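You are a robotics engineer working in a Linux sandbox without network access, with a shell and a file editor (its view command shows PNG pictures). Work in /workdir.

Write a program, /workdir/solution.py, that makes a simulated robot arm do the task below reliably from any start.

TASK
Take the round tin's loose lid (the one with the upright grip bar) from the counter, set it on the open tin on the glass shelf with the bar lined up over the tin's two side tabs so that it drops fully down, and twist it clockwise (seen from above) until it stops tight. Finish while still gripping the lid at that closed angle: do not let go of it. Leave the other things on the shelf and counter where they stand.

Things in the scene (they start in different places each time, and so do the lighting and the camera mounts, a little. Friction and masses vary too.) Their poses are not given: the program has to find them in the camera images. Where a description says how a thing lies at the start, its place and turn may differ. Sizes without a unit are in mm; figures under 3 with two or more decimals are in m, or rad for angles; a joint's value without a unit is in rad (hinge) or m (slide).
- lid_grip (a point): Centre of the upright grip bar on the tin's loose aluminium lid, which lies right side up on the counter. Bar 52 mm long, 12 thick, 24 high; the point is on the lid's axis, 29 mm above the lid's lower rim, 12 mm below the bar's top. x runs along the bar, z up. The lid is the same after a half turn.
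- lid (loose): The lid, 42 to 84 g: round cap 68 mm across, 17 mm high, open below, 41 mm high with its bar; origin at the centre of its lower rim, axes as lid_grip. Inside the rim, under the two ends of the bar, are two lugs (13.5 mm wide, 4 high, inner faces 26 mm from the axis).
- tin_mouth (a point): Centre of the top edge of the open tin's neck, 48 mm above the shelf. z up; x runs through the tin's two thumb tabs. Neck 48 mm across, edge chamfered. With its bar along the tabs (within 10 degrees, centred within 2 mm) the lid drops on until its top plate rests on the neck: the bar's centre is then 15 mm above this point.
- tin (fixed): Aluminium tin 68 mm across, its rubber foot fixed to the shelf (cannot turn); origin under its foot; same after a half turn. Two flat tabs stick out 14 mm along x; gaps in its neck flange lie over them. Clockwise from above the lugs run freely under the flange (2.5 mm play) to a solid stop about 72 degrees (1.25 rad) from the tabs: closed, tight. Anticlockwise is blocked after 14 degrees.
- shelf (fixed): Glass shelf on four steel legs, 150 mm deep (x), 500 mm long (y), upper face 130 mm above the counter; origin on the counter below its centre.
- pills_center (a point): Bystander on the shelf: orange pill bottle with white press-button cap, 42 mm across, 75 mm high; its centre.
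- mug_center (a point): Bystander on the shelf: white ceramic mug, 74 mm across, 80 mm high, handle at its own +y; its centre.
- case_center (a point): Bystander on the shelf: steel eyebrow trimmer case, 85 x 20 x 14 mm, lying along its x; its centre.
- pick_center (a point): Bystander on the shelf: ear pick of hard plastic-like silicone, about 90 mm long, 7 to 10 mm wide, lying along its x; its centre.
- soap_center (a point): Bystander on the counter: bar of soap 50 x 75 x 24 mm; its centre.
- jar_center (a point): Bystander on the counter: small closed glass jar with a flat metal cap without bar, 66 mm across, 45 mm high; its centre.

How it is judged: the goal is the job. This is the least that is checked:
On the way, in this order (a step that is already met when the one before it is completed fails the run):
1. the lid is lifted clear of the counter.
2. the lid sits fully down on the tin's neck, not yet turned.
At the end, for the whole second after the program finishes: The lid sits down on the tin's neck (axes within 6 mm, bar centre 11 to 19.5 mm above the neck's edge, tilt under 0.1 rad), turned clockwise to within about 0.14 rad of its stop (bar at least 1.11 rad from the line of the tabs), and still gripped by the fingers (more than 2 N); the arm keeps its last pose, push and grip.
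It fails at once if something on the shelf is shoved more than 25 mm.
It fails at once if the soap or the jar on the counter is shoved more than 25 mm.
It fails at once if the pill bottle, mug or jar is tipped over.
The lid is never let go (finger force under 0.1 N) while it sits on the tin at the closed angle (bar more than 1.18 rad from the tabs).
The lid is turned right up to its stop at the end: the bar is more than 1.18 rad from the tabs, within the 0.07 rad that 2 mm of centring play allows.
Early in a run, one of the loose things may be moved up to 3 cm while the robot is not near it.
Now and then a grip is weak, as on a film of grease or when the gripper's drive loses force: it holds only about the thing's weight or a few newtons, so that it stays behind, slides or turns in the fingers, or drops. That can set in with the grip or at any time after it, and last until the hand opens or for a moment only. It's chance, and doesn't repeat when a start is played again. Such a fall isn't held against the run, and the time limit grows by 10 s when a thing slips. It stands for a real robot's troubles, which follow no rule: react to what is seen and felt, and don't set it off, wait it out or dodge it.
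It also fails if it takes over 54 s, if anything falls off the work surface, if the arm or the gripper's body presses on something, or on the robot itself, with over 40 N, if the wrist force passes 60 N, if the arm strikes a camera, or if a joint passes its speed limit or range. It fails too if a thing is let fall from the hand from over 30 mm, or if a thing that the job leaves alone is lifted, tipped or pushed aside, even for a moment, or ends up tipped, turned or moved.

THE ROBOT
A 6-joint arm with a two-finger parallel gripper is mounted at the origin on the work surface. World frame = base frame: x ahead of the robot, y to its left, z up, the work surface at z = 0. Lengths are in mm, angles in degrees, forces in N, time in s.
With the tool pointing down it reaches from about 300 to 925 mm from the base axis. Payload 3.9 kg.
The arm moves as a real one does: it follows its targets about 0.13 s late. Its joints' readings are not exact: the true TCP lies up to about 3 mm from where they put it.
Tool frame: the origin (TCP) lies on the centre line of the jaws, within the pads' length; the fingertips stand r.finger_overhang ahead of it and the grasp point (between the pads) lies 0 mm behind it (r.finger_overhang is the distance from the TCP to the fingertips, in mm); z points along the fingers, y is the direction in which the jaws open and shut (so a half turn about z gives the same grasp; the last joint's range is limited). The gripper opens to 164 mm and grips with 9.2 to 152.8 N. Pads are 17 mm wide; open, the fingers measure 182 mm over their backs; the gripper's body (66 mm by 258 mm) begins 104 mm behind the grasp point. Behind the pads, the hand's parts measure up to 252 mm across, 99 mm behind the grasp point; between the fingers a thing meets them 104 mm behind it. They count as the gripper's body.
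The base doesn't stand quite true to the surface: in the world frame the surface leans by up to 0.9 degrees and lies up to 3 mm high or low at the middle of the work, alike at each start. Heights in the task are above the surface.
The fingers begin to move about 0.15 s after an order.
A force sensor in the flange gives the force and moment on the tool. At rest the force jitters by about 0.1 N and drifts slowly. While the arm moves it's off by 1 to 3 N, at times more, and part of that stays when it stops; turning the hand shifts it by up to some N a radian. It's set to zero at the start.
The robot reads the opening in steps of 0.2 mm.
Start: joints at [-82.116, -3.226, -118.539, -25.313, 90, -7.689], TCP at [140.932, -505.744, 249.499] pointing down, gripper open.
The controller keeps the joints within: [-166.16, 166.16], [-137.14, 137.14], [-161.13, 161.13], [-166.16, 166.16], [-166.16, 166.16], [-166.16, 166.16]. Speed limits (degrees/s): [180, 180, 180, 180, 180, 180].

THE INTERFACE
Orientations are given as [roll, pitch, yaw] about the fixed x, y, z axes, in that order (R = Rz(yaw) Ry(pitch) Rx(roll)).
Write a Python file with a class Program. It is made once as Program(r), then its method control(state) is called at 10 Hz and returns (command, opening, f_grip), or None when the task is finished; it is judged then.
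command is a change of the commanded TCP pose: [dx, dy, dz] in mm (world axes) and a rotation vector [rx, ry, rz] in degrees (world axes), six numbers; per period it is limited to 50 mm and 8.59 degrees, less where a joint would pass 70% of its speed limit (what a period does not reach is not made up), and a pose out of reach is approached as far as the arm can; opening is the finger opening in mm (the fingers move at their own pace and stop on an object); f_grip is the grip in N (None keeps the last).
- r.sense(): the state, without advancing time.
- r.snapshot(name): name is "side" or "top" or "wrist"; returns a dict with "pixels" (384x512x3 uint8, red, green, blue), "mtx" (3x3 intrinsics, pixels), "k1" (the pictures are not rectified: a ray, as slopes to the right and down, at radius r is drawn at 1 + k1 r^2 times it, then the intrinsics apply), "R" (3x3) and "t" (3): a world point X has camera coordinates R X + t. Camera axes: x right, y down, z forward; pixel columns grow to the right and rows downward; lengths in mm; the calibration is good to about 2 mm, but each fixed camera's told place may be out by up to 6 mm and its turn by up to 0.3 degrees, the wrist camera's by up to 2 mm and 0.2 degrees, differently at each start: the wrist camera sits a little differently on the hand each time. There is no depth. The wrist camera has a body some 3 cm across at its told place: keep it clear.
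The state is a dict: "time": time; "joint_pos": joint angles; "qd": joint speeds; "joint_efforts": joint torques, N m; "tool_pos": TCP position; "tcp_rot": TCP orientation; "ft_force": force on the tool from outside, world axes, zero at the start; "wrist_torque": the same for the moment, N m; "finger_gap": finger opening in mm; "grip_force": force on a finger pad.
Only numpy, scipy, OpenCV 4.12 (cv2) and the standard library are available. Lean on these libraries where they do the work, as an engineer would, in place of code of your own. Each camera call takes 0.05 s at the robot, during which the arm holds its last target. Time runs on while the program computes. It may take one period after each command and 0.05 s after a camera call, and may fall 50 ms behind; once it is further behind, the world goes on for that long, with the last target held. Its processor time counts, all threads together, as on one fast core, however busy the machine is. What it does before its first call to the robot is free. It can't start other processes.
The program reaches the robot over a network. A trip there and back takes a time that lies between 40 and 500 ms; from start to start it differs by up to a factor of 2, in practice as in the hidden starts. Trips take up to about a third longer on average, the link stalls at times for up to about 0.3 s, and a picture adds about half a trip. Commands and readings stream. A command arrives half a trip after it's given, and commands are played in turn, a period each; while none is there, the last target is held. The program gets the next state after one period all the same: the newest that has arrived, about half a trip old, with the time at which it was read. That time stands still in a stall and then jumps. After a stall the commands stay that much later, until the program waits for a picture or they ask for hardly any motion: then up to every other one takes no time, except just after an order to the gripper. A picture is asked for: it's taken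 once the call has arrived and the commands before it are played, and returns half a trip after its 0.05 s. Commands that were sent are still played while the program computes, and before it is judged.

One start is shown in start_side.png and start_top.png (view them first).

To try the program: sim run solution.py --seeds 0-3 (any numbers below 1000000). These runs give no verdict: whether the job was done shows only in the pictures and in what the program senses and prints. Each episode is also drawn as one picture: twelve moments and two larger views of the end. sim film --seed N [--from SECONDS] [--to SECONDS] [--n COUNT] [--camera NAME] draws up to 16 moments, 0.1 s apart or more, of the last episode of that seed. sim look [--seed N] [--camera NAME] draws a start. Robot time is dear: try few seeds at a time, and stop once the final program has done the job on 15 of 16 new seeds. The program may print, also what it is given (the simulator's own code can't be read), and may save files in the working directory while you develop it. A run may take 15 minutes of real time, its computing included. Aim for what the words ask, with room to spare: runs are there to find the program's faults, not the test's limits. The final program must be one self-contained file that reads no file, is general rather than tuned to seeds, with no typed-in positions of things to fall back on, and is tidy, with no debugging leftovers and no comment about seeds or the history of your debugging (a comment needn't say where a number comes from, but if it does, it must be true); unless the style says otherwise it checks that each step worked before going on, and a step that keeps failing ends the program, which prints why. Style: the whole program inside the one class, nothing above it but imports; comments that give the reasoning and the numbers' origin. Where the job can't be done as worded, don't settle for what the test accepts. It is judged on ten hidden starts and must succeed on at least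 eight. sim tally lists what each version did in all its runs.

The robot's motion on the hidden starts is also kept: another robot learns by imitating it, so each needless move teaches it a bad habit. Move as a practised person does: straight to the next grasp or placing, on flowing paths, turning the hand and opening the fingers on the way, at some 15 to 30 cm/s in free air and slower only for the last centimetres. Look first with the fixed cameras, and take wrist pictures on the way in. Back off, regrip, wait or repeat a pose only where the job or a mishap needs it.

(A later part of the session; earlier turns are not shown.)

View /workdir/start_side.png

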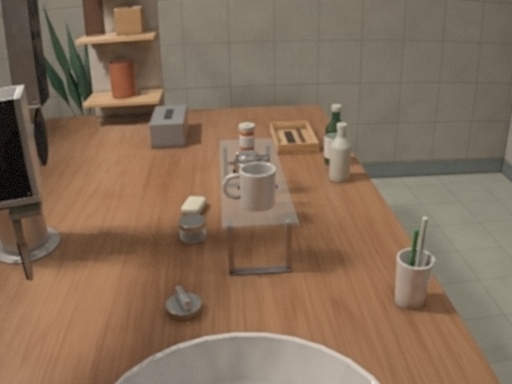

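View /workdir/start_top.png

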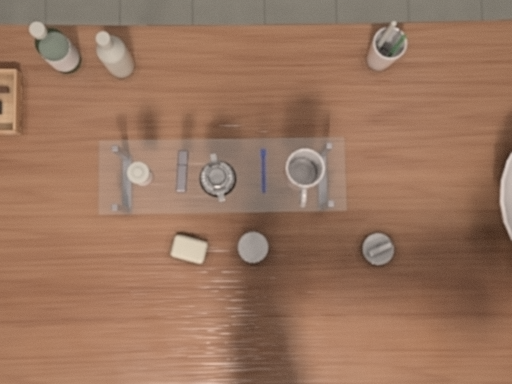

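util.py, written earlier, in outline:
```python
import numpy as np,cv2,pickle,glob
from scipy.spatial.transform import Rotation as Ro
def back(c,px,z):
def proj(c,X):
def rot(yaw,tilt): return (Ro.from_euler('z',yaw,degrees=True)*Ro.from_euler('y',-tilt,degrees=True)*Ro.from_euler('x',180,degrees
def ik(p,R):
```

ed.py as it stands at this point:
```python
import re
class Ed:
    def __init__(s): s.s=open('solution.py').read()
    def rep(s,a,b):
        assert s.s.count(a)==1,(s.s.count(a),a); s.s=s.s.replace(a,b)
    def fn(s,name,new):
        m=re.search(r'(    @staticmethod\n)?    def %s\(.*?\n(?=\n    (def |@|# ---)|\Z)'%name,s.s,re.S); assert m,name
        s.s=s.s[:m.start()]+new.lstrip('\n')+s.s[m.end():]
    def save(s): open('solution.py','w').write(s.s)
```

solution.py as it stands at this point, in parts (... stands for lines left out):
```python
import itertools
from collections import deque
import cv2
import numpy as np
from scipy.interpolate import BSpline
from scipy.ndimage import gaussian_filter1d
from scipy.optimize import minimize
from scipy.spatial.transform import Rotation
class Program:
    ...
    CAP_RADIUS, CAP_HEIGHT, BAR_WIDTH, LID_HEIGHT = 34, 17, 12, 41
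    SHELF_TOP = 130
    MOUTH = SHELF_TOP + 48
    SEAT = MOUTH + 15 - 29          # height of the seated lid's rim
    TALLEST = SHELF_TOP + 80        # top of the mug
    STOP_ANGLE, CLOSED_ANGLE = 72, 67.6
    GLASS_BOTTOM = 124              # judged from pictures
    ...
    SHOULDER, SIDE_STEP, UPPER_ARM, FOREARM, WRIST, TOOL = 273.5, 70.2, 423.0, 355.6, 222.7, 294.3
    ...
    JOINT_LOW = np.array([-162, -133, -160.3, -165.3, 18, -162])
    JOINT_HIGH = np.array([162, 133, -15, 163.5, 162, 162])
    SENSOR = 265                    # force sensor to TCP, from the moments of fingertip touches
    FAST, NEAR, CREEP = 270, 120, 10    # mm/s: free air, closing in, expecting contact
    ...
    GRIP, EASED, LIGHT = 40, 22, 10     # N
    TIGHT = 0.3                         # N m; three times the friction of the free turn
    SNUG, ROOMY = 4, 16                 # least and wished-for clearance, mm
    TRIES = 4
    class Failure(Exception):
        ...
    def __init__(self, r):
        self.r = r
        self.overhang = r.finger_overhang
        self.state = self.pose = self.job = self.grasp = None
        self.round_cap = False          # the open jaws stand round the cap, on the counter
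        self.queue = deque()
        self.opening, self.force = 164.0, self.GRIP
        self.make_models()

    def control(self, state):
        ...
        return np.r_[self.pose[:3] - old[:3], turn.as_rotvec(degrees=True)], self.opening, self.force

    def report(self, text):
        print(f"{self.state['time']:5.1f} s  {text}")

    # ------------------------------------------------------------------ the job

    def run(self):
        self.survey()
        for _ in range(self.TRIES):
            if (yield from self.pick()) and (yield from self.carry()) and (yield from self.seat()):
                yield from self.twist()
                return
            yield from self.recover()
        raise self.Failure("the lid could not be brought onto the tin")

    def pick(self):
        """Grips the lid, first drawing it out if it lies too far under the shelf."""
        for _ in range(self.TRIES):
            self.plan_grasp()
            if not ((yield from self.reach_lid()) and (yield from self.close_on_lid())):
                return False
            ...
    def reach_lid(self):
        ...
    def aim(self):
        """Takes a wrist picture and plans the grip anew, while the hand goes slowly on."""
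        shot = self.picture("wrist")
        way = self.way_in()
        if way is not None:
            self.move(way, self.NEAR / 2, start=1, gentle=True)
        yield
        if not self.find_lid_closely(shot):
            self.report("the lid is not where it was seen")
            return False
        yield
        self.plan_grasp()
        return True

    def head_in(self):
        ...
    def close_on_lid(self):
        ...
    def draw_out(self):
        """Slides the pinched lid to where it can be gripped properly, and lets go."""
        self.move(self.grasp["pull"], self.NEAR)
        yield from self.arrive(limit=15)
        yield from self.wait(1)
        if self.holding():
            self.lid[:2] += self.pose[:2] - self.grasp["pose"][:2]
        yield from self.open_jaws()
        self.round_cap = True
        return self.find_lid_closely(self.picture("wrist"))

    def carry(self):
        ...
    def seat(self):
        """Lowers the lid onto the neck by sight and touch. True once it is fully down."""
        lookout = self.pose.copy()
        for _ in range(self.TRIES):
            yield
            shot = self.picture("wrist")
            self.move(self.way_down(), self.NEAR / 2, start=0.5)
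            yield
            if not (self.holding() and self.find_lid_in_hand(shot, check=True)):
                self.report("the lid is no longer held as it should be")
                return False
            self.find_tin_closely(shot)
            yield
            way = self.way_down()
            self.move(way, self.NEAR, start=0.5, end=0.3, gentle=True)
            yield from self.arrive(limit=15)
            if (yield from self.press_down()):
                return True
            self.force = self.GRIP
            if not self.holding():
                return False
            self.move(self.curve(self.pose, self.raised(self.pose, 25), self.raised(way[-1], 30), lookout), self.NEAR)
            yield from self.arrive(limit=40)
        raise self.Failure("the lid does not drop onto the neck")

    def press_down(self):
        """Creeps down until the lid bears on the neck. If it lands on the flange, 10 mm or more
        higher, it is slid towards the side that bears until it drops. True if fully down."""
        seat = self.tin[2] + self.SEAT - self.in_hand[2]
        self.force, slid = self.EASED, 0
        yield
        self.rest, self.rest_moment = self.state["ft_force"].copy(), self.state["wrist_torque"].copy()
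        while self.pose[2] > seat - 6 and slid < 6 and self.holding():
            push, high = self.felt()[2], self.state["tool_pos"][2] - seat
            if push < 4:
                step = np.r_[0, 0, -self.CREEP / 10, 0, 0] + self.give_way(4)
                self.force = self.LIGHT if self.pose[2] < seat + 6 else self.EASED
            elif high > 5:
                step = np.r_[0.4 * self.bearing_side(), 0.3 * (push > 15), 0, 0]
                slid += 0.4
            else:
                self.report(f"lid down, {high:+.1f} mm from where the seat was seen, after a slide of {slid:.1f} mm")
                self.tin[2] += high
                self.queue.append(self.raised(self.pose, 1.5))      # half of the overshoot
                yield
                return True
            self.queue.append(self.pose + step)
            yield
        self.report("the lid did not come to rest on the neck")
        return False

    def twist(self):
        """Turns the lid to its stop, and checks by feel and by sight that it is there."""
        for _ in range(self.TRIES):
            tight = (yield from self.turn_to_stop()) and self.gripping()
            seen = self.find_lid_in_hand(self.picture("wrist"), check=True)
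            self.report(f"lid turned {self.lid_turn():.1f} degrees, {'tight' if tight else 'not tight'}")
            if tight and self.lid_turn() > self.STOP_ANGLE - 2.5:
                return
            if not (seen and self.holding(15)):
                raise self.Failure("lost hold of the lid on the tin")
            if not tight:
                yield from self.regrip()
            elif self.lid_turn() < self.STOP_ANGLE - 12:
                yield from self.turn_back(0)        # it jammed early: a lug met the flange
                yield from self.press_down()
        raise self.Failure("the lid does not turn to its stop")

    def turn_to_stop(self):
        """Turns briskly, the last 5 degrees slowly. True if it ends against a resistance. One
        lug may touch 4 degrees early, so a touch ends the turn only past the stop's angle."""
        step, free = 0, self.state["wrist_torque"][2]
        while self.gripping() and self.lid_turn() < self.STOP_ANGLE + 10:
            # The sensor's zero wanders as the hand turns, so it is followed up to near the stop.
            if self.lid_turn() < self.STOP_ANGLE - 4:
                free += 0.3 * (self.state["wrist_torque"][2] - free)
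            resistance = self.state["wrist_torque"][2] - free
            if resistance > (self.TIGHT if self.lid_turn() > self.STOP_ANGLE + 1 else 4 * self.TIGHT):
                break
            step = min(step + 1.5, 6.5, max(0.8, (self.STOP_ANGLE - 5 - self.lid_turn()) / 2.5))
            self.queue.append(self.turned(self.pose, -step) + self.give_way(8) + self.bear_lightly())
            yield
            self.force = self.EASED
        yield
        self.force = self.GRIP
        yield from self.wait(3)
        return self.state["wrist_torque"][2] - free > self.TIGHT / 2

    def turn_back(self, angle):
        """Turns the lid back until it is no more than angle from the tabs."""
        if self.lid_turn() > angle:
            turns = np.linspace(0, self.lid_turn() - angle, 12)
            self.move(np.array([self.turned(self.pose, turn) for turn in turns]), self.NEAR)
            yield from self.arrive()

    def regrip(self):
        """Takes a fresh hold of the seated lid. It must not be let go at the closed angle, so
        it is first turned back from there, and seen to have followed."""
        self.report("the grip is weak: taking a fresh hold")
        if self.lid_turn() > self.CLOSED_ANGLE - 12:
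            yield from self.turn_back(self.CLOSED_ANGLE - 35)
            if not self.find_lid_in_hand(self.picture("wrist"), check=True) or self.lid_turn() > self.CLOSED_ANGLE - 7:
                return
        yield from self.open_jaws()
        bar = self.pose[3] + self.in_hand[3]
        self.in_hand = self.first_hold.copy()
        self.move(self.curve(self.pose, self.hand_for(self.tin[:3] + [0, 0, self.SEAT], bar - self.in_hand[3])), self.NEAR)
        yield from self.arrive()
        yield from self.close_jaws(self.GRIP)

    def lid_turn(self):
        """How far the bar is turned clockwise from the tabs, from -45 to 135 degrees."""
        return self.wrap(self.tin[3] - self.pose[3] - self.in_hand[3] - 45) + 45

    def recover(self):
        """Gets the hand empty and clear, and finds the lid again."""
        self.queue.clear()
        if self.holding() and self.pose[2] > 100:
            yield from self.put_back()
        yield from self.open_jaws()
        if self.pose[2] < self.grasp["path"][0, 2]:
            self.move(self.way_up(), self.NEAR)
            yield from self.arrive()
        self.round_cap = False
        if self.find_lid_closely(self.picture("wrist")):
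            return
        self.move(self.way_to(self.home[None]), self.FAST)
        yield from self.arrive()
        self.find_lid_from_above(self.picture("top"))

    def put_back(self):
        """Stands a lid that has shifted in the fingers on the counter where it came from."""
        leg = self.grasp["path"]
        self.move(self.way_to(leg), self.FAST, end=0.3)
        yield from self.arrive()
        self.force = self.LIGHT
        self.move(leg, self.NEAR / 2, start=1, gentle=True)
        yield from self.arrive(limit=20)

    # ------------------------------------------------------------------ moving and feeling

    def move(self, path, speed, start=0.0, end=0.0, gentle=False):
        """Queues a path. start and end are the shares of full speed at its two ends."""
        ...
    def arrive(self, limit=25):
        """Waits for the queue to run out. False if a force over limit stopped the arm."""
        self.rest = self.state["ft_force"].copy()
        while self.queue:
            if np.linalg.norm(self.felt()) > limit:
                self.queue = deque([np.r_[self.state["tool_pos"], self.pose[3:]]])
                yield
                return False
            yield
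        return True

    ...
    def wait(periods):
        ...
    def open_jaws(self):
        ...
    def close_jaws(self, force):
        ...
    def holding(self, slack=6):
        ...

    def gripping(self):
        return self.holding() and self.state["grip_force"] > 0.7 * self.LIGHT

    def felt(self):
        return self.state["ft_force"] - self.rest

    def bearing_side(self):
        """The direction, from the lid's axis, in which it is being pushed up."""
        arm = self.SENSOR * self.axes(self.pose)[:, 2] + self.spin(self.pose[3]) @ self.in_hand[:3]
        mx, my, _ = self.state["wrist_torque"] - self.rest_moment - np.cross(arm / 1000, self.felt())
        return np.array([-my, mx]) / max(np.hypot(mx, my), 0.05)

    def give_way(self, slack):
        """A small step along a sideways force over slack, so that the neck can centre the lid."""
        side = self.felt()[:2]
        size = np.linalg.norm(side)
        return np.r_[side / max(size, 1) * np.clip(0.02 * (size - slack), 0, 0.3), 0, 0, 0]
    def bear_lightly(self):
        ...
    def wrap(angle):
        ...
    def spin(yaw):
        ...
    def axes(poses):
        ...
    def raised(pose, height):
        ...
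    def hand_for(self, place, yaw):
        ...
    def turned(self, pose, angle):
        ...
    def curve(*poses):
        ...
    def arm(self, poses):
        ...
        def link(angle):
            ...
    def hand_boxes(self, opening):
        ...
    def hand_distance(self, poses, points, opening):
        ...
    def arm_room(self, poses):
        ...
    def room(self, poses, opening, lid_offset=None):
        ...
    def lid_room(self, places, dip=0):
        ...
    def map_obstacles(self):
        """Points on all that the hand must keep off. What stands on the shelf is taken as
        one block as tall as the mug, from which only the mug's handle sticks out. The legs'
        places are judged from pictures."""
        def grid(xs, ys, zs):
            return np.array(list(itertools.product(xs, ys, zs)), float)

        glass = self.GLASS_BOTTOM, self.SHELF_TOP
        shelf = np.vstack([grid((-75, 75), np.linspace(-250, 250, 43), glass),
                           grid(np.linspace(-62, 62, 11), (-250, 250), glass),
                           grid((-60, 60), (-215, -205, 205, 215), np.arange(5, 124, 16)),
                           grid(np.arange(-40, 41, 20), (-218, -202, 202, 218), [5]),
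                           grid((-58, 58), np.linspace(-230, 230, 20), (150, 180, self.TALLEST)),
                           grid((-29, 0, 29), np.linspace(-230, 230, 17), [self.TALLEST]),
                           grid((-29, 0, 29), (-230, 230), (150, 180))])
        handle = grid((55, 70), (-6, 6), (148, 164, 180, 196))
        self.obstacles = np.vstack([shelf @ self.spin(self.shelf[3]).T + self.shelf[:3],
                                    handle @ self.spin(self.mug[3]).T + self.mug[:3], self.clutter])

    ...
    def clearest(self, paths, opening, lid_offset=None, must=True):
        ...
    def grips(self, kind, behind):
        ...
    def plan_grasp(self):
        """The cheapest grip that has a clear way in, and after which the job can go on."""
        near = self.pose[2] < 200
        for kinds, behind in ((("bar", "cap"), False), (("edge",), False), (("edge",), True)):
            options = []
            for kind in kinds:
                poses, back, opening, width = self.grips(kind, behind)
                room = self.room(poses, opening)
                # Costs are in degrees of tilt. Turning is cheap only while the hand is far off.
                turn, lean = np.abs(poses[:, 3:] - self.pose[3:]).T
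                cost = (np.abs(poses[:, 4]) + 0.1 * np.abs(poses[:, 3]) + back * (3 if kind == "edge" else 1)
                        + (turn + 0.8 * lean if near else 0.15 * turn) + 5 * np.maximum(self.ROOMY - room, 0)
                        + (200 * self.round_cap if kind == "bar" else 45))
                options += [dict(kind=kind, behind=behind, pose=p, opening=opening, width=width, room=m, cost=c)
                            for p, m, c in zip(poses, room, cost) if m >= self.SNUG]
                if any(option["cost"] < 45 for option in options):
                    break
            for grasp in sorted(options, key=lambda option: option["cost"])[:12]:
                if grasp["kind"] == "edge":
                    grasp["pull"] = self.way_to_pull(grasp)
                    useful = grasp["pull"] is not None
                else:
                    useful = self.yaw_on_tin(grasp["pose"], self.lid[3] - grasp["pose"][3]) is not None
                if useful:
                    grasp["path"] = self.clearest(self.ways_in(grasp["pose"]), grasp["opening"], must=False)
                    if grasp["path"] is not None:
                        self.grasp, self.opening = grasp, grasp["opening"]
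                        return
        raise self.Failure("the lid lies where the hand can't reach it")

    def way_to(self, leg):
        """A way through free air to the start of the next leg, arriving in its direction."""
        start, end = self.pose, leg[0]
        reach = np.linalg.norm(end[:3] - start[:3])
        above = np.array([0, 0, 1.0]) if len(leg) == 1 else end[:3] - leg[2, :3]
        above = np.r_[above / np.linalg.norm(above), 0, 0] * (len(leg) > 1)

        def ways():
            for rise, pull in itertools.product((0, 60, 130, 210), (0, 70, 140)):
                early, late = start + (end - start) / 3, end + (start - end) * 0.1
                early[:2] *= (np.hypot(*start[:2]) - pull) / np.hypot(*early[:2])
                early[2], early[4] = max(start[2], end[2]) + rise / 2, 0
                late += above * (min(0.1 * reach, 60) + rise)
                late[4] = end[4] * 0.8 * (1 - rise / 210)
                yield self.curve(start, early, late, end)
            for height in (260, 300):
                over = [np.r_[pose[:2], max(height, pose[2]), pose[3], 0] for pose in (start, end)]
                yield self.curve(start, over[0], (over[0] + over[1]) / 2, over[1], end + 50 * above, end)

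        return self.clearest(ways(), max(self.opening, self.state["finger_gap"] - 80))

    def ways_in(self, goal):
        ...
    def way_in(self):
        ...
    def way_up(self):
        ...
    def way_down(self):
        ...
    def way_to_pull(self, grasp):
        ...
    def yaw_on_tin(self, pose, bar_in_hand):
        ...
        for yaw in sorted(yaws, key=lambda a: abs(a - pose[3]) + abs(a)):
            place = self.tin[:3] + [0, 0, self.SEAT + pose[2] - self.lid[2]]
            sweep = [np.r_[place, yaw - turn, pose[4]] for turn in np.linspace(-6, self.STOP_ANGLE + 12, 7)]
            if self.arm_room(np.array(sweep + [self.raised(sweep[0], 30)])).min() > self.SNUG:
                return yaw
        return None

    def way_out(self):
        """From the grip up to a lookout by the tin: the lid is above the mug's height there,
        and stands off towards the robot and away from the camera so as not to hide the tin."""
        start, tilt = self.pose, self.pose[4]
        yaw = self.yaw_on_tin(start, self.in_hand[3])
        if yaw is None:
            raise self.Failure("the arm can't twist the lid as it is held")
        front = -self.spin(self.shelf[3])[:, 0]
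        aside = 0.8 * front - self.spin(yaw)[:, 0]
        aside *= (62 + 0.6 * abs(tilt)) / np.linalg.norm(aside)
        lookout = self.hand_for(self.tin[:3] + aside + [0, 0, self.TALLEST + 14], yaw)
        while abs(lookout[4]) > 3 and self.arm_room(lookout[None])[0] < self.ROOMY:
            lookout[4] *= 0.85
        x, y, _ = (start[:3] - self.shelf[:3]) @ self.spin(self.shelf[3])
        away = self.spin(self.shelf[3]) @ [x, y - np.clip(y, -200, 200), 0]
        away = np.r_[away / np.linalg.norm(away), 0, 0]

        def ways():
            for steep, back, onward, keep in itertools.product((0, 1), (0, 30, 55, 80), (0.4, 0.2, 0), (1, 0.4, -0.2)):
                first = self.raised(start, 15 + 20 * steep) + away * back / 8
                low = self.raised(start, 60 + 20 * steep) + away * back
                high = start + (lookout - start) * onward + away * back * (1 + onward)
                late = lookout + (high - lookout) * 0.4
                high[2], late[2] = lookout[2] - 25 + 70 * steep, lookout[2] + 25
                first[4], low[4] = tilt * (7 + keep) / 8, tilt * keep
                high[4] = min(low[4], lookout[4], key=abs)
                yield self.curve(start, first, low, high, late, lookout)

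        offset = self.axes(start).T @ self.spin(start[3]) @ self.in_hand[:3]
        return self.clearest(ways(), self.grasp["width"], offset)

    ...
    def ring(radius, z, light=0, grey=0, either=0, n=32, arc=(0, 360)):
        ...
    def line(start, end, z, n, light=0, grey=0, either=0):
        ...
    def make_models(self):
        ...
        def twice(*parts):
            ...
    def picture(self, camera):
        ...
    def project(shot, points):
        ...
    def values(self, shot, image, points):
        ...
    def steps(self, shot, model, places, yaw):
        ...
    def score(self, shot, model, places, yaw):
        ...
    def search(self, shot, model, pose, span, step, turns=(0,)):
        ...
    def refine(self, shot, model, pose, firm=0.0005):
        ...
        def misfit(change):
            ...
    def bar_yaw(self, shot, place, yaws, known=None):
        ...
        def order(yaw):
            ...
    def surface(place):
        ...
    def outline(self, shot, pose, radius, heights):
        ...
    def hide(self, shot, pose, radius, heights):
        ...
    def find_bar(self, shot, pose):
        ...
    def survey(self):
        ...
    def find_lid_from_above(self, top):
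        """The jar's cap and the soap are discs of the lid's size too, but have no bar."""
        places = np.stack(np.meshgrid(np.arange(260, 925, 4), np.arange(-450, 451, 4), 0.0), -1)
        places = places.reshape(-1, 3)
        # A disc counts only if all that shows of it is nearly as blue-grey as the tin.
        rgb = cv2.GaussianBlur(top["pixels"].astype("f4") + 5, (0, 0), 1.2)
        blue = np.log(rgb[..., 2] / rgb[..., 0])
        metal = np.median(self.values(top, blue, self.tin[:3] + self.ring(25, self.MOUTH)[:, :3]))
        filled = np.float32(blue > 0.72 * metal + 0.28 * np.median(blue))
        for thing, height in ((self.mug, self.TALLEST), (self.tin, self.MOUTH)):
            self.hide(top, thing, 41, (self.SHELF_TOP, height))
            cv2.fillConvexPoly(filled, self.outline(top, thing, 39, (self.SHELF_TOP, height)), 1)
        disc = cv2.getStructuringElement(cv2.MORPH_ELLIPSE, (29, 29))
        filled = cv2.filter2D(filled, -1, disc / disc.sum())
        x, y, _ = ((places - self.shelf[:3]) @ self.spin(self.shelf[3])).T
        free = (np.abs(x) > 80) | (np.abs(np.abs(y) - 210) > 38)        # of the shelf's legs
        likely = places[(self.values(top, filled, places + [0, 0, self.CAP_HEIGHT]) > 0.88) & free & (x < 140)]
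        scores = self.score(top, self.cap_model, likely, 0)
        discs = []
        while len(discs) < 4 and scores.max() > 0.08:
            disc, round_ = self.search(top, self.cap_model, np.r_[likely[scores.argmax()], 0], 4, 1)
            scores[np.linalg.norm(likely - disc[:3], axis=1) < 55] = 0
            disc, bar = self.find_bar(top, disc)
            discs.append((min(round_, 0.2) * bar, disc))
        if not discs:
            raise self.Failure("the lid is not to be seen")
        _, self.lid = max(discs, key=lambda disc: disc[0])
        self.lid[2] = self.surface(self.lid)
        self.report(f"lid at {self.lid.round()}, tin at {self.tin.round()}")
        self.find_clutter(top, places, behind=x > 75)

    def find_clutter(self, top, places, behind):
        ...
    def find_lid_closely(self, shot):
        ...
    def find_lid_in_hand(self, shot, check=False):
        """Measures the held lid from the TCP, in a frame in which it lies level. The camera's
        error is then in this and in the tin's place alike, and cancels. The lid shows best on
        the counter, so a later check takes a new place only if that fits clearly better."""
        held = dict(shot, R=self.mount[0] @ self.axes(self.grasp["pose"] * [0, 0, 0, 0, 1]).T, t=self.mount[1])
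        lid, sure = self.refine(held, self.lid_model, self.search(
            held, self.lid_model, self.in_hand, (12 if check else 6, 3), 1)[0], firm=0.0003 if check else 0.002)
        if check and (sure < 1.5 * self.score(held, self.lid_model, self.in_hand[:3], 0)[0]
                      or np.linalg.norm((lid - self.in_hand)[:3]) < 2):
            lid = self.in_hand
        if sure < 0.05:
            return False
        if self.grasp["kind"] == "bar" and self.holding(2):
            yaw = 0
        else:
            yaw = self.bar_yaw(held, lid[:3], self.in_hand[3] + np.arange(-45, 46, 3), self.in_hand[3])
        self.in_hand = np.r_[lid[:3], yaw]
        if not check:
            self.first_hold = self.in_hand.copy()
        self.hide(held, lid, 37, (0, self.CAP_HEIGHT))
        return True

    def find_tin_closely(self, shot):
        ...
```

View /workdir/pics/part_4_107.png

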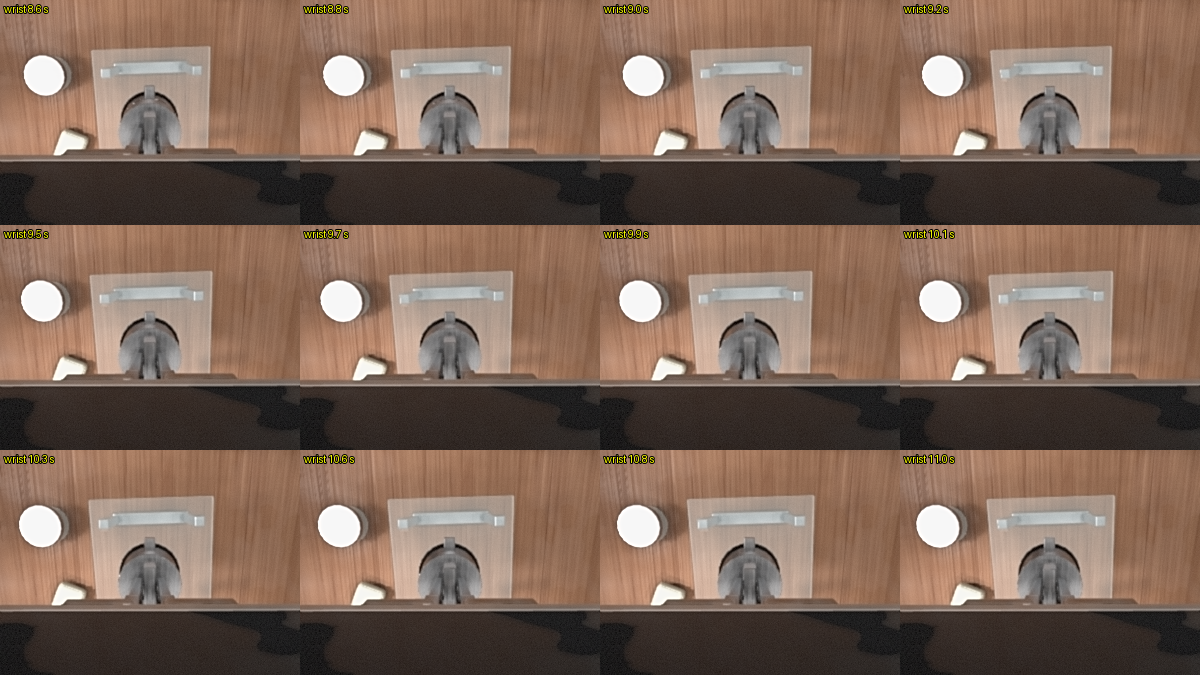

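```bash
cd /workdir && cat > bt.py <<'E'
from util import *
from solution import Program
np.set_printoptions(suppress=True,linewidth=200,precision=1)
class R:
    finger_overhang=11.2
    def snapshot(s,c): return s.sh
for s in [0,1,2,5,55,60,100,101,102,103,104,105,106,107]:
    log,shots,fits=pickle.load(open(f'd/s_{s}.pkl','rb'))
    r=R(); p=Program(r)
    for j,Rm,t,m,p0,(q,sc) in fits:
        r.sh=shots[j]; sh=p.picture('x')
        if len(m)==120 and q[2]>-10:
            b,v=p.find_bar(sh,q)
            def order(yaw):
                lines = p.steps(sh, p.grain_model, q[:3], yaw)[0].reshape(-1, 15).mean(1)
                from scipy.ndimage import gaussian_filter1d as g
                return ((lines - g(lines, 2)) ** 2).sum()
            o=np.array([order(y) for y in range(0,180,3)])
            print(s,'lid t%.1f'%shots[j]['time'],q,'%.2f bar %.3f order %.2f ratio %.1f'%(sc,v,o.max(),o.max()/np.median(o)))
        elif len(m)>150:
            for lv in (164,130):
                a,_=p.search(sh,p.lid_model[::3],q+[0,0,lv,0],30,1.5); a,sc=p.refine(sh,p.lid_model,a)
                o=[]
                from scipy.ndimage import gaussian_filter1d as g
                for y in range(0,180,3):
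                    l=p.steps(sh, p.grain_model, a[:3], y)[0].reshape(-1, 15).mean(1); o.append(((l-g(l,2))**2).sum())
                o=np.array(o)
                print(s,'     opentin',lv,a-q,'%.2f bar %.3f order %.2f ratio %.1f'%(sc,p.find_bar(sh,a)[1],o.max(),o.max()/np.median(o)))
E
OMP_NUM_THREADS=1 python3 bt.py; cat off.py; grep -n overhang *.py | head -5
```

```text
0 lid t3.6 [473.4 148.6   4.4   0.3] 0.56 bar 0.221 order 0.19 ratio 137.2
0 lid t4.4 [473.5 148.2   3.4   2.9] 0.53 bar 0.171 order 0.20 ratio 159.3
0      opentin 164 [ -6.5   1.9 164.2  -0.4] 0.20 bar 0.035 order 0.05 ratio 1.8
0      opentin 130 [  2.5  -0.4 134.3  -1.4] 0.22 bar 0.038 order 0.03 ratio 1.8
1 lid t2.4 [ 479.3 -239.2    5.2    0.4] 0.53 bar 0.110 order 0.16 ratio 131.7
1 lid t3.1 [ 502.1 -249.2    4.7   -0.6] 0.53 bar 0.108 order 0.21 ratio 166.0
1      opentin 164 [ -0.4  -2.5 160.2   1.2] 0.21 bar 0.033 order 0.02 ratio 1.9
1      opentin 130 [ -0.    0.4 130.5  -0. ] 0.31 bar 0.032 order 0.02 ratio 1.8
2 lid t2.4 [ 550.5 -170.1    3.7   -1.6] 0.12 bar 0.022 order 0.00 ratio 7.5
2 lid t2.6 [ 550.  -171.2    3.5    1.5] 0.13 bar 0.022 order 0.01 ratio 8.4
2 lid t6.7 [ 550.2 -170.1    3.2   -1.6] 0.16 bar 0.081 order 0.03 ratio 34.1
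2 lid t13.2 [ 660.2 -175.5    0.6    1.2] 0.28 bar 0.103 order 0.09 ratio 27.5
2      opentin 164 [  3.   -0.1 159.1   2.2] 0.25 bar 0.027 order 0.05 ratio 2.4
2      opentin 130 [  0.1  -0.4 135.8  -2.5] 0.33 bar 0.024 order 0.03 ratio 1.8
5 lid t2.8 [ 379.1 -253.9    5.4    0.6] 0.51 bar 0.121 order 0.23 ratio 206.9
5      opentin 164 [ -5.4   1.8 161.1   1.2] 0.22 bar 0.038 order 0.06 ratio 1.8
5      opentin 130 [  0.7  -0.7 134.   -2.1] 0.34 bar 0.039 order 0.03 ratio 2.0
55 lid t2.9 [495.3 -56.1   4.6  -0.8] 0.42 bar 0.085 order 0.12 ratio 113.9
55 lid t3.7 [495.  -56.1   4.3   1.1] 0.42 bar 0.092 order 0.08 ratio 50.5
55 lid t6.7 [434.3 -52.5   4.5   1.4] 0.48 bar 0.170 order 0.30 ratio 147.2
55      opentin 164 [ -1.7   1.  157.9   6.6] 0.22 bar 0.024 order 0.03 ratio 2.0
55      opentin 130 [ -0.1   0.  133.8  -3. ] 0.37 bar 0.021 order 0.02 ratio 2.6
60 lid t2.3 [ 533.2 -211.1    6.7   -0.4] 0.36 bar 0.129 order 0.06 ratio 50.9
60 lid t2.9 [ 533.1 -212.3    4.9   -2.5] 0.40 bar 0.120 order 0.13 ratio 79.9
60 lid t7.8 [ 549.4 -201.3    4.9   -2.9] 0.32 bar 0.125 order 0.12 ratio 93.5
60 lid t9.1 [ 547.8 -201.     4.8   -0.8] 0.16 bar 0.131 order 0.10 ratio 124.9
60 lid t16.0 [ 677.8 -193.5   -0.2    0.3] 0.32 bar 0.057 order 0.07 ratio 15.8
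60      opentin 164 [  1.1   5.2 160.9   4.5] 0.21 bar 0.041 order 0.12 ratio 6.0
60      opentin 130 [ -0.2   1.  129.8   1.6] 0.28 bar 0.039 order 0.15 ratio 13.0
100 lid t3.8 [455.7 102.6   3.2  -0.5] 0.46 bar 0.109 order 0.25 ratio 163.7
100      opentin 164 [ -2.7   4.  159.3   2.2] 0.21 bar 0.041 order 0.04 ratio 1.8
100      opentin 130 [  0.2  -0.4 133.    0.7] 0.35 bar 0.052 order 0.02 ratio 2.2
101 lid t3.5 [430.3 114.1   4.3   0.3] 0.45 bar 0.089 order 0.13 ratio 106.6
101 lid t4.3 [430.1 114.    4.4  -0.1] 0.37 bar 0.073 order 0.20 ratio 129.9
101      opentin 164 [ -3.9  -5.2 164.8   3.2] 0.22 bar 0.067 order 0.06 ratio 1.8
101      opentin 130 [  0.3   0.2 132.6  -1.1] 0.34 bar 0.029 order 0.06 ratio 5.1
102 lid t2.4 [ 311.1 -299.     5.7    1.3] 0.35 bar 0.064 order 0.15 ratio 25.4
102      opentin 164 [  0.8  -2.7 160.9   2.4] 0.26 bar 0.050 order 0.05 ratio 1.7
102      opentin 130 [  0.3   0.1 130.6   0. ] 0.37 bar 0.031 order 0.04 ratio 3.2
103 lid t4.7 [528.4 231.8   1.8   2.2] 0.47 bar 0.199 order 0.22 ratio 169.3
103      opentin 164 [ -0.7  -0.3 160.    3.2] 0.17 bar 0.023 order 0.03 ratio 2.6
103      opentin 130 [  0.1  -0.  130.9   0.9] 0.27 bar 0.037 order 0.03 ratio 3.5
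104 lid t2.8 [ 400.9 -206.6    6.2    3. ] 0.43 bar 0.105 order 0.09 ratio 134.9
104      opentin 164 [ -0.2   1.4 157.4   1.9] 0.19 bar 0.030 order 0.03 ratio 2.2
104      opentin 130 [  0.1  -0.5 131.3   1.5] 0.37 bar 0.040 order 0.02 ratio 2.0
105 lid t4.1 [471.6 312.2   5.3   1.4] 0.53 bar 0.140 order 0.22 ratio 104.8
105 lid t4.9 [472.  311.7   3.8   0.2] 0.50 bar 0.153 order 0.32 ratio 123.5
105      opentin 164 [ -8.7   0.4 161.7  -0.8] 0.20 bar 0.031 order 0.06 ratio 3.2
105      opentin 130 [  6.9   0.3 132.   -0.8] 0.23 bar 0.039 order 0.05 ratio 3.7
105      opentin 164 [ -7.6   0.1 161.8   0.3] 0.19 bar 0.047 order 0.12 ratio 6.0
105      opentin 130 [  8.7   0.7 131.1   1.6] 0.21 bar 0.040 order 0.07 ratio 5.3
106 lid t2.4 [ 550.3 -260.1    4.9   -0.9] 0.48 bar 0.139 order 0.15 ratio 83.2
106 lid t3.3 [ 550.  -260.2    4.7    1.6] 0.44 bar 0.149 order 0.21 ratio 196.2
106      opentin 164 [ -5.    1.3 162.1  -0.5] 0.17 bar 0.056 order 0.06 ratio 2.4
106      opentin 130 [  1.4  -0.2 133.9   0.1] 0.23 bar 0.035 order 0.04 ratio 4.2
107 lid t2.7 [ 379.7 -208.6    5.8    1.2] 0.55 bar 0.083 order 0.16 ratio 73.6
107      opentin 164 [ -3.5   1.  154.6   7.6] 0.23 bar 0.028 order 0.02 ratio 1.8
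107      opentin 130 [ -3.    0.1 134.9  -1.5] 0.38 bar 0.041 order 0.03 ratio 2.3
107 lid t13.1 [ 334.7 -253.6    5.7    0. ] -0.00 bar 0.017 order 0.01 ratio 3.3
107 lid t19.6 [435.6 152.    7.2   0.8] 0.47 bar 0.014 order 0.02 ratio 80.8
107 lid t20.4 [435.  151.5   7.2  -0.6] 0.44 bar 0.023 order 0.03 ratio 82.0
from util import *
import time,sys,io,contextlib
from solution import Program
w0=pickle.load(open(sorted(glob.glob('d/p_*'))[0],'rb'))
class R:
    finger_overhang=11.
    def snapshot(s,n): return s.top if n=='top' else w0['wrist']
def go(s):
    r=R(); r.top=pickle.load(open(f'looks/c_{s}.pkl','rb')); p=Program(r); p.state=w0['st']; p.pose=np.r_[p.state['tool_pos'],-74.4,0]
    T=[time.process_time()]
    with contextlib.redirect_stdout(io.StringIO()): p.survey()
    T.append(time.process_time()); l=p.spin(-p.shelf[3])@(p.lid-p.shelf)[:3]; out=f'{s} lid {p.lid.round()} depth {l[0]+75:.0f} y {l[1]:.0f} ncl {(p.clutter[:,2]==28).sum()} {(p.clutter[:,2]==49).sum()} {(p.clutter[:,2]==200).sum()} '
    try:
        p.plan_grasp(); g=p.grasp; T.append(time.process_time())
        p.opening=g['opening']; w=p.way_to(np.r_[max(p.lid[0]-125,360),p.lid[1],260,g['pose'][3],0][None] if g['behind'] else g['path']); p.move(w,p.FAST); n1=len(p.queue); p.pose=w[-1] if g['behind'] else g['path'][8]; T.append(time.process_time())
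        p.state=dict(p.state,finger_gap=p.opening)
        for k in range(4):
            p.plan_grasp(); g=p.grasp
            if p.way_in() is None: out+='(via) '; p.way_to(g['path'])
            T.append(time.process_time())
            if g['kind']!='edge': break
            out+=f"EDGE {g['pose'][3:].round()} back {np.hypot(*(g['pose']-np.r_[p.lid,0])[:2]):.0f} room {g['room']:.0f} pull {len(g['pull'])*2.5} "; p.pose=g['pull'][-1]; p.round_cap=True; p.lid[:2]+=p.pose[:2]-g['pose'][:2]
        out+=f"{g['kind']} {g['pose'][3:].round()} room {g['room']:.0f} "
        p.grasp=g;p.pose=g['pose'];p.in_hand=p.lid-p.pose[:4];p.in_hand[:3]=p.spin(-p.pose[3])@p.in_hand[:3]
        w=p.way_out(); p.move(w,p.FAST); T.append(time.process_time()); out+=f"look {w[-1].round()} n {n1} {len(p.queue)} len {np.linalg.norm(np.diff(w[:,:3],axis=0),axis=1).sum()/np.linalg.norm(w[-1,:3]-w[0,:3]):.2f}"
    except p.Failure as e:
        import traceback; out+=f'FAIL {e} '+str([f.name for f in traceback.extract_tb(e.__traceback__)][1:])
    print(out,np.diff(T).round(2)); return p
if __name__=='__main__':
    for s in (map(int,sys.argv[1:]) if sys.argv[1:] else range(100)): go(s)
bt.py:5:    finger_overhang=11.2
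dev.py:53:        self.overhang = r.finger_overhang
dev.py:480:                         ((-9, jaw, -35), (9, jaw + 10, self.overhang)),    # pad
dev.py:587:        corner = self.overhang * np.cos(np.radians(tilt)) + 8.5 * np.abs(np.sin(np.radians(tilt)))
dev.py:690:            corner = self.axes(path) @ [-8.5 * sense, 0, self.overhang]
```

```bash
cd /workdir && cp solution.py s_prev.py && cat > e1.py <<'E'
from ed import Ed
e=Ed()
e.rep('''        self.round_cap = False          # the open jaws stand round the cap, on the counter
''','''        self.round_cap = False          # the open jaws stand round the cap, on the counter
        self.level = 0                  # height of what the lid lies on: counter, glass or tin
        self.decoys = []                # where the jar and the soap are
''')
e.fn('run','''
    def run(self):
        self.survey()
        for _ in range(self.TRIES):
            if (yield from self.pick()) and (yield from self.put_on_tin()):
                yield from self.twist()
                return
            yield from self.recover()
        raise self.Failure("the lid could not be brought onto the tin")
''')
e.fn('carry','''
    def put_on_tin(self):
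        """True once the lid is fully down on the neck. One that fell there may be already."""
        self.lookout = self.tin_lookout()
        if self.level == self.SEAT and (yield from self.press_down()):
            return True
        self.force = self.GRIP
        self.move(self.way_over() if self.level else self.way_out(), self.FAST, end=0.2)
        for _ in range(self.TRIES):
            if not ((yield from self.carry()) and (yield from self.line_up())):
                self.report("the lid has slipped in the fingers")
                return False
            if (yield from self.press_down()):
                return True
            self.force = self.GRIP
            self.move(self.way_over(), self.NEAR)
        raise self.Failure("the lid does not drop onto the neck")

    def carry(self, limit=40):
        """Waits for the queue to run out, or a touch to stop the arm. False if the lid is lost."""
        for _ in self.arrive(limit):
            if not self.holding():
                return False
            yield
        return True
''')
e.fn('seat','''
    def line_up(self):
        """Sees the held lid and the tin in one picture, and brings the one just over the other."""
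        yield
        shot = self.picture("wrist")
        self.move(self.way_down(), self.NEAR / 2, start=0.5)
        yield
        if not (self.holding() and self.find_lid_in_hand(shot, check=True)):
            return False
        self.find_tin_closely(shot)
        yield
        self.move(self.way_down(), self.NEAR, start=0.5, end=0.3, gentle=True)
        return (yield from self.carry(limit=15))
''')
e.fn('press_down','''
    def press_down(self):
        """Creeps down until the lid bears on the neck. If it lands on the flange, 10 mm or more
        higher, it is slid towards the side that bears until it drops. True if fully down."""
        self.force, slid, looked, regrips = self.EASED, 0, False, 0
        yield
        self.tare()
        while slid < 6 and regrips < 3 and self.holding():
            seat = self.tin[2] + self.SEAT - self.in_hand[2]
            push, high = self.felt()[2], self.state["tool_pos"][2] - seat
            if push < 4 and self.pose[2] < seat - 6:
                # Past the seat and nothing felt: the pads are sliding down the resting lid.
                yield from self.regrip()
                regrips += 1
            elif push < 4:
                self.force = self.LIGHT if self.pose[2] < seat + 6 else self.EASED
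                self.queue.append(self.raised(self.pose, -self.CREEP / 10) + self.give_way(4))
            elif high < 4 + looked:
                self.report(f"lid down, {high:+.1f} mm from where the seat was seen, after a slide of {slid:.1f} mm")
                self.queue.append(self.raised(self.pose, 1.5))      # half of the overshoot
                yield
                return True
            elif not looked:
                # A lid that has sunk in the pads also bears early.
                self.find_lid_in_hand(self.picture("wrist"), check=True)
                looked = True
            else:
                self.queue.append(self.pose + np.r_[0.4 * self.bearing_side(), 0.3 * (push > 15), 0, 0])
                slid += 0.4
            yield
        self.report("the lid did not come to rest on the neck")
        return False
''')
e.fn('twist','''
    def twist(self):
        """Turns the lid to its stop, and checks by feel and by sight that it is there."""
        for _ in range(self.TRIES):
            tight = yield from self.turn_to_stop()
            hand_turn = self.lid_turn()
            if not (self.find_lid_in_hand(self.picture("wrist"), check=True) and self.holding(15)):
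                raise self.Failure("lost hold of the lid on the tin")
            turn = self.lid_turn()
            slipped = hand_turn - turn > 4
            self.report(f"lid turned {turn:.1f} degrees" + ", tight" * tight + ", slipped" * slipped)
            # A weak grip can't press on the stop, but then the hand has turned on and the lid has not.
            if turn > self.STOP_ANGLE - 2.5 and (tight or slipped) and self.state["grip_force"] > 3:
                return
            if slipped and not tight or not self.gripping():
                yield from self.regrip()
            elif turn < self.STOP_ANGLE - 12 if tight else turn > self.STOP_ANGLE + 8:
                # An early jam, or no stop at all: the lugs are not under the flange.
                yield from self.turn_back(0)
                if not (yield from self.press_down()):
                    break
        raise self.Failure("the lid does not turn to its stop")
''')
e.fn('turn_to_stop','''
    def turn_to_stop(self):
        """Turns briskly, the last 5 degrees slowly. True if it ends against a resistance. One
        lug may touch 4 degrees early, so a touch ends the turn only past the stop's angle."""
        step, free = 0, self.moment_on_lid()[2]

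        def resistance():
            # The bar prises the jaws apart before the moment gets large: half a millimetre is tight.
            prised = self.state["finger_gap"] - self.grasp["width"]
            return max(self.moment_on_lid()[2] - free, 2 * self.TIGHT * prised)

        # A grip that fails late is turned on with, as the lid may not be let go there.
        while self.lid_turn() < self.STOP_ANGLE + 10 and (self.gripping() or self.lid_turn() > self.CLOSED_ANGLE - 10):
            # The sensor's zero wanders as the hand turns, so it is followed up to near the stop.
            if self.lid_turn() < self.STOP_ANGLE - 4:
                free += 0.3 * (self.moment_on_lid()[2] - free)
            if resistance() > (self.TIGHT if self.lid_turn() > self.STOP_ANGLE + 1 else 4 * self.TIGHT):
                break
            step = min(step + 1.5, 6.5, max(0.8, (self.STOP_ANGLE - 5 - self.lid_turn()) / 2.5))
            self.queue.append(self.turned(self.pose, -step) + self.give_way(8) + self.bear_lightly())
            yield
            self.force = self.EASED
        yield
        self.force = self.GRIP
        yield from self.wait(3)
        return bool(self.gripping() and resistance() > self.TIGHT / 2)
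''')
e.fn('regrip','''
    def regrip(self):
        """Takes a fresh hold of the seated lid. It must not be let go at the closed angle, so
        it is first turned back from there, and seen to have followed."""
        self.report("the grip is weak: taking a fresh hold")
        if self.lid_turn() > self.CLOSED_ANGLE - 10:
            yield from self.turn_back(self.CLOSED_ANGLE - 30)
            if not self.find_lid_in_hand(self.picture("wrist"), check=True) or self.lid_turn() > self.CLOSED_ANGLE - 4:
                return
        yield from self.open_jaws()
        place, bar = np.r_[self.held_at(self.pose)[:2], self.tin[2] + self.SEAT], self.pose[3] + self.in_hand[3]
        self.in_hand = self.first_hold.copy()
        self.move(self.curve(self.pose, self.hand_for(place, bar - self.in_hand[3])), self.NEAR)
        yield from self.arrive()
        yield from self.close_jaws(self.GRIP)
''')
e.fn('recover','''
    def recover(self):
        """Gets the hand empty and clear, and finds the lid again: with the wrist camera if it was
        lost near the tin or near where it lay, else from above with the arm out of the way."""
        self.queue.clear()
        if self.holding() and self.pose[2] > self.grasp["pose"][2] + 20:
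            yield from self.put_back()
        lost, leg = self.state["tool_pos"], self.grasp["path"]
        yield from self.open_jaws()
        self.round_cap = found = False
        if self.lookout is not None and lost[2] > self.MOUTH and np.linalg.norm((lost - self.tin[:3])[:2]) < 130:
            self.move(self.way_over(), self.NEAR)
            yield from self.arrive()
            found = self.find_lid_on_shelf(self.picture("wrist"))
        elif self.pose[2] < leg[0, 2] or np.linalg.norm((lost - self.lid[:3])[:2]) < 100:
            self.move(self.way_up() if self.pose[2] < leg[0, 2] else self.way_to(leg[:1]), self.NEAR)
            yield from self.arrive()
            found = self.find_lid_closely(self.picture("wrist"), span=75)
        if not found:
            self.move(self.way_to(self.home[None]), self.FAST)
            yield from self.arrive()
            yield from self.wait(2)
            self.find_lid_from_above(self.picture("top"))
''')
e.rep('self.state = self.pose = self.job = self.grasp = None','self.state = self.pose = self.job = self.grasp = self.lookout = None')
e.rep('''        self.rest = self.state["ft_force"].copy()
        while self.queue:''','''        self.tare()
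        while self.queue:''')
e.fn('felt','''
    def tare(self):
        self.rest, self.rest_moment = self.state["ft_force"].copy(), self.state["wrist_torque"].copy()

    def felt(self):
        return self.state["ft_force"] - self.rest

    def moment_on_lid(self):
        """The moment about the held lid's centre, which a tilted hand has far to one side of the sensor."""
        arm = self.SENSOR * self.axes(self.pose)[:, 2] + self.held_at(self.pose) - self.pose[:3]
        return self.state["wrist_torque"] - self.rest_moment - np.cross(arm / 1000, self.felt())
''')
e.fn('bearing_side','''
    def bearing_side(self):
        """The direction, from the lid's axis, in which it is being pushed up."""
        mx, my, _ = self.moment_on_lid()
        return np.array([-my, mx]) / max(np.hypot(mx, my), 0.05)
''')
e.fn('turned','''
    def held_at(self, pose):
        """The place of the held lid when the hand is at pose."""
        return pose[:3] + self.spin(pose[3]) @ self.in_hand[:3]

    def turned(self, pose, angle):
        """The pose turned about the held lid's axis."""
        return self.hand_for(self.held_at(pose), pose[3] + angle)
''')
e.rep('''        self.obstacles = np.vstack([shelf @ self.spin(self.shelf[3]).T + self.shelf[:3],
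                                    handle @ self.spin(self.mug[3]).T + self.mug[:3], self.clutter])
''','''        points = np.vstack([shelf @ self.spin(self.shelf[3]).T + self.shelf[:3],
                            handle @ self.spin(self.mug[3]).T + self.mug[:3], self.clutter])
        # Over a lid that has fallen onto the shelf there is room for upright fingers.
        self.obstacles = points[np.linalg.norm(points[:, :2] - self.lid[:2], axis=1) > 60] if self.level else points
''')
e.rep('near = self.pose[2] < 200','near = self.pose[2] < self.lid[2] + 200')
e.rep('''                    useful = self.yaw_on_tin(grasp["pose"], self.lid[3] - grasp["pose"][3]) is not None
''','''                    yaw = self.yaw_on_tin(grasp["pose"], self.lid[3] - grasp["pose"][3])
                    useful = yaw is not None and (self.level != self.SEAT or abs(yaw - grasp["pose"][3]) < 90)
''')
e.rep('''        above = np.array([0, 0, 1.0]) if len(leg) == 1 else end[:3] - leg[2, :3]
        above = np.r_[above / np.linalg.norm(above), 0, 0] * (len(leg) > 1)
''','''        above = np.zeros(5)
        if len(leg) > 1:
            above[:3] = (end - leg[2])[:3] / np.linalg.norm((end - leg[2])[:3])
''')
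i=e.s.index('    def way_out(self):'); j=e.s.index('        x, y, _ = (start[:3] - self.shelf[:3]) @ self.spin')
e.s=e.s[:i]+'''    def tin_lookout(self):
        """A pose by the tin: the held lid is above the mug's height there, and stands off towards
        the robot and away from the camera so as not to hide the tin."""
        yaw = self.yaw_on_tin(self.pose, self.in_hand[3])
        if yaw is None:
            raise self.Failure("the arm can't twist the lid as it is held")
        aside = -0.8 * self.spin(self.shelf[3])[:, 0] - self.spin(yaw)[:, 0]
        aside *= (62 + 0.6 * abs(self.pose[4])) / np.linalg.norm(aside)
        lookout = self.hand_for(self.tin[:3] + aside + [0, 0, self.TALLEST + 14], yaw)
        while abs(lookout[4]) > 3 and self.arm_room(lookout[None])[0] < self.ROOMY:
            lookout[4] *= 0.85
        return lookout

    def way_over(self):
        """Straight up from among the things on the shelf, and over to the lookout by the tin."""
        up = self.raised(self.pose, max(self.lookout[2] - self.pose[2], 0))
        return self.curve(self.pose, up, up, self.lookout)

    def way_out(self):
        """From the grip on the counter, round the shelf's edge, to the lookout by the tin."""
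        start, tilt, lookout = self.pose, self.pose[4], self.lookout
'''+e.s[j:]
e.rep('''            disc, bar = self.find_bar(top, disc)
            discs.append((min(round_, 0.2) * bar, disc))
''','''            disc, bar = self.find_bar(top, disc)
            if all(np.linalg.norm(disc[:2] - decoy) > 45 for decoy in self.decoys):
                discs.append((min(round_, 0.2) * bar, disc))
''')
e.rep('''        _, self.lid = max(discs, key=lambda disc: disc[0])
        self.lid[2] = self.surface(self.lid)
''','''        self.lid, *others = (disc for _, disc in sorted(discs, key=lambda disc: -disc[0]))
        self.decoys = self.decoys or [disc[:2] for disc in others]
        self.lid[2], self.level = self.surface(self.lid), 0
''')
e.rep("while len(discs) < 4 and scores.max() > 0.08:","while len(discs) < 4 and scores.max(initial=0) > 0.08:")
e.fn('find_lid_closely','''
    def find_lid_closely(self, shot, span=45):
        """Finds the lid again, as it may have been moved 30 mm, and with it the shelf's front
        edge, which the top camera places up to a centimetre off."""
        level = self.surface(self.lid) + self.level
        lid, _ = self.search(shot, self.lid_model[::3], np.r_[self.lid[:2], level, 0], span, 1.5)
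        lid, sure = self.refine(shot, self.lid_model, lid)
        # Without a bar it is the jar; but deep under the glass the bar hardly shows.
        if sure < 0.13 or (self.find_bar(shot, lid)[1] < 0.035 and not self.grasp["behind"]):
            return False
        # The fingertips must not hit what the lid lies on. On the tin, it may lie on the flange.
        lid[2] = np.clip(lid[2], level - 2, level + (15 if self.level == self.SEAT else 3))
        self.lid = np.r_[lid[:3], self.bar_yaw(shot, lid[:3], np.arange(0, 180, 3))]
        self.hide(shot, lid, 37, (0, self.CAP_HEIGHT))
        shelf, sure = self.search(shot, self.front_model, self.shelf, (16, 0), 0.5, np.arange(-0.75, 0.8, 0.25))
        if not self.level and sure > (0.15 if self.grasp["behind"] else 0.06):
            for thing in (self.mug, self.tin):
                thing[:2] += shelf[:2] - self.shelf[:2]
            self.shelf = shelf
        self.map_obstacles()
        return True

    def find_lid_on_shelf(self, shot):
        """Looks for a fallen lid on the tin if its neck is covered, else on the glass around it."""
        covered = self.search(shot, self.neck_model, self.tin, 8, 1, (-4, 0, 4))[1] < 0.125
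        if not covered:
            self.hide(shot, self.tin, 41, (self.SHELF_TOP, self.MOUTH))
        self.lid[:2], self.level = self.tin[:2], self.SEAT if covered else self.SHELF_TOP
        if self.find_lid_closely(shot, span=20 if covered else 120):
            self.report(f"the lid lies on the {'tin' if covered else 'shelf'}")
            return True
        return False
''')
e.rep('''        if self.grasp["kind"] == "bar" and self.holding(2):
            yaw = 0
        else:
            yaw = self.bar_yaw(held, lid[:3], self.in_hand[3] + np.arange(-45, 46, 3), self.in_hand[3])''','''        if self.grasp["kind"] == "bar" and self.holding(0.5):
            yaw = 0
        else:
            yaw = self.bar_yaw(held, lid[:3], self.in_hand[3] + np.arange(-87, 88, 3), self.in_hand[3])''')
e.save()
E
python3 e1.py && sed -i 's/w=p.way_out();/p.lookout=p.tin_lookout(); w=p.way_out();/' off.py && OMP_NUM_THREADS=1 OPENBLAS_NUM_THREADS=1 python3 off.py > o.txt; grep -c . o.txt; grep FAIL o.txt; head -5 o.txt
```

```text
100
66 lid [520. -80.   4. 136.] depth 37 y -128 ncl 0 40 25 EDGE [ 2. 26.] back 29 room 8 pull 32.5 cap [ 2. 24.] room 9 FAIL there is no clear way for the arm ['way_out', 'clearest'] [0.17 0.06 0.   0.06 0.04]
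0 lid [465. 160.   4.  24.] depth -16 y 100 ncl 0 41 25 cap [-4. 20.] room 20 look [489. 208. 245.   8.  20.] n 33 17 len 1.34 [0.22 0.03 0.   0.03 0.05]
1 lid [ 457. -222.    5.  116.] depth -117 y -275 ncl 0 32 23 bar [-64.  20.] room 16 look [ 563. -105.  261.  -14.   20.] n 21 15 len 1.15 [0.17 0.   0.   0.   0.  ]
2 lid [ 533. -212.    4.  140.] depth 64 y -54 ncl 0 36 20 (via) EDGE [ -3. -58.] back 10 room 16 pull 132.5 cap [-3. -8.] room 25 look [ 474. -288.  245.  -46.   -8.] n 19 19 len 1.41 [0.17 0.09 0.   0.1  0.03 0.09]
3 lid [535.  -1.   3.  44.] depth -15 y 32 ncl 0 40 9 cap [-0. 20.] room 20 look [558. -82. 245.  76.  20.] n 28 18 len 1.33 [0.16 0.03 0.   0.02 0.04]
4 lid [508. -17.   4. 176.] depth 61 y -126 ncl 19 19 23 (via) EDGE [  4. -62.] back 10 room 17 pull 135.0 cap [ 2. -8.] room 17 look [471. -21. 245. -51.  -8.] n 26 20 len 1.59 [0.16 0.08 0.   0.09 0.03 0.1 ]
```

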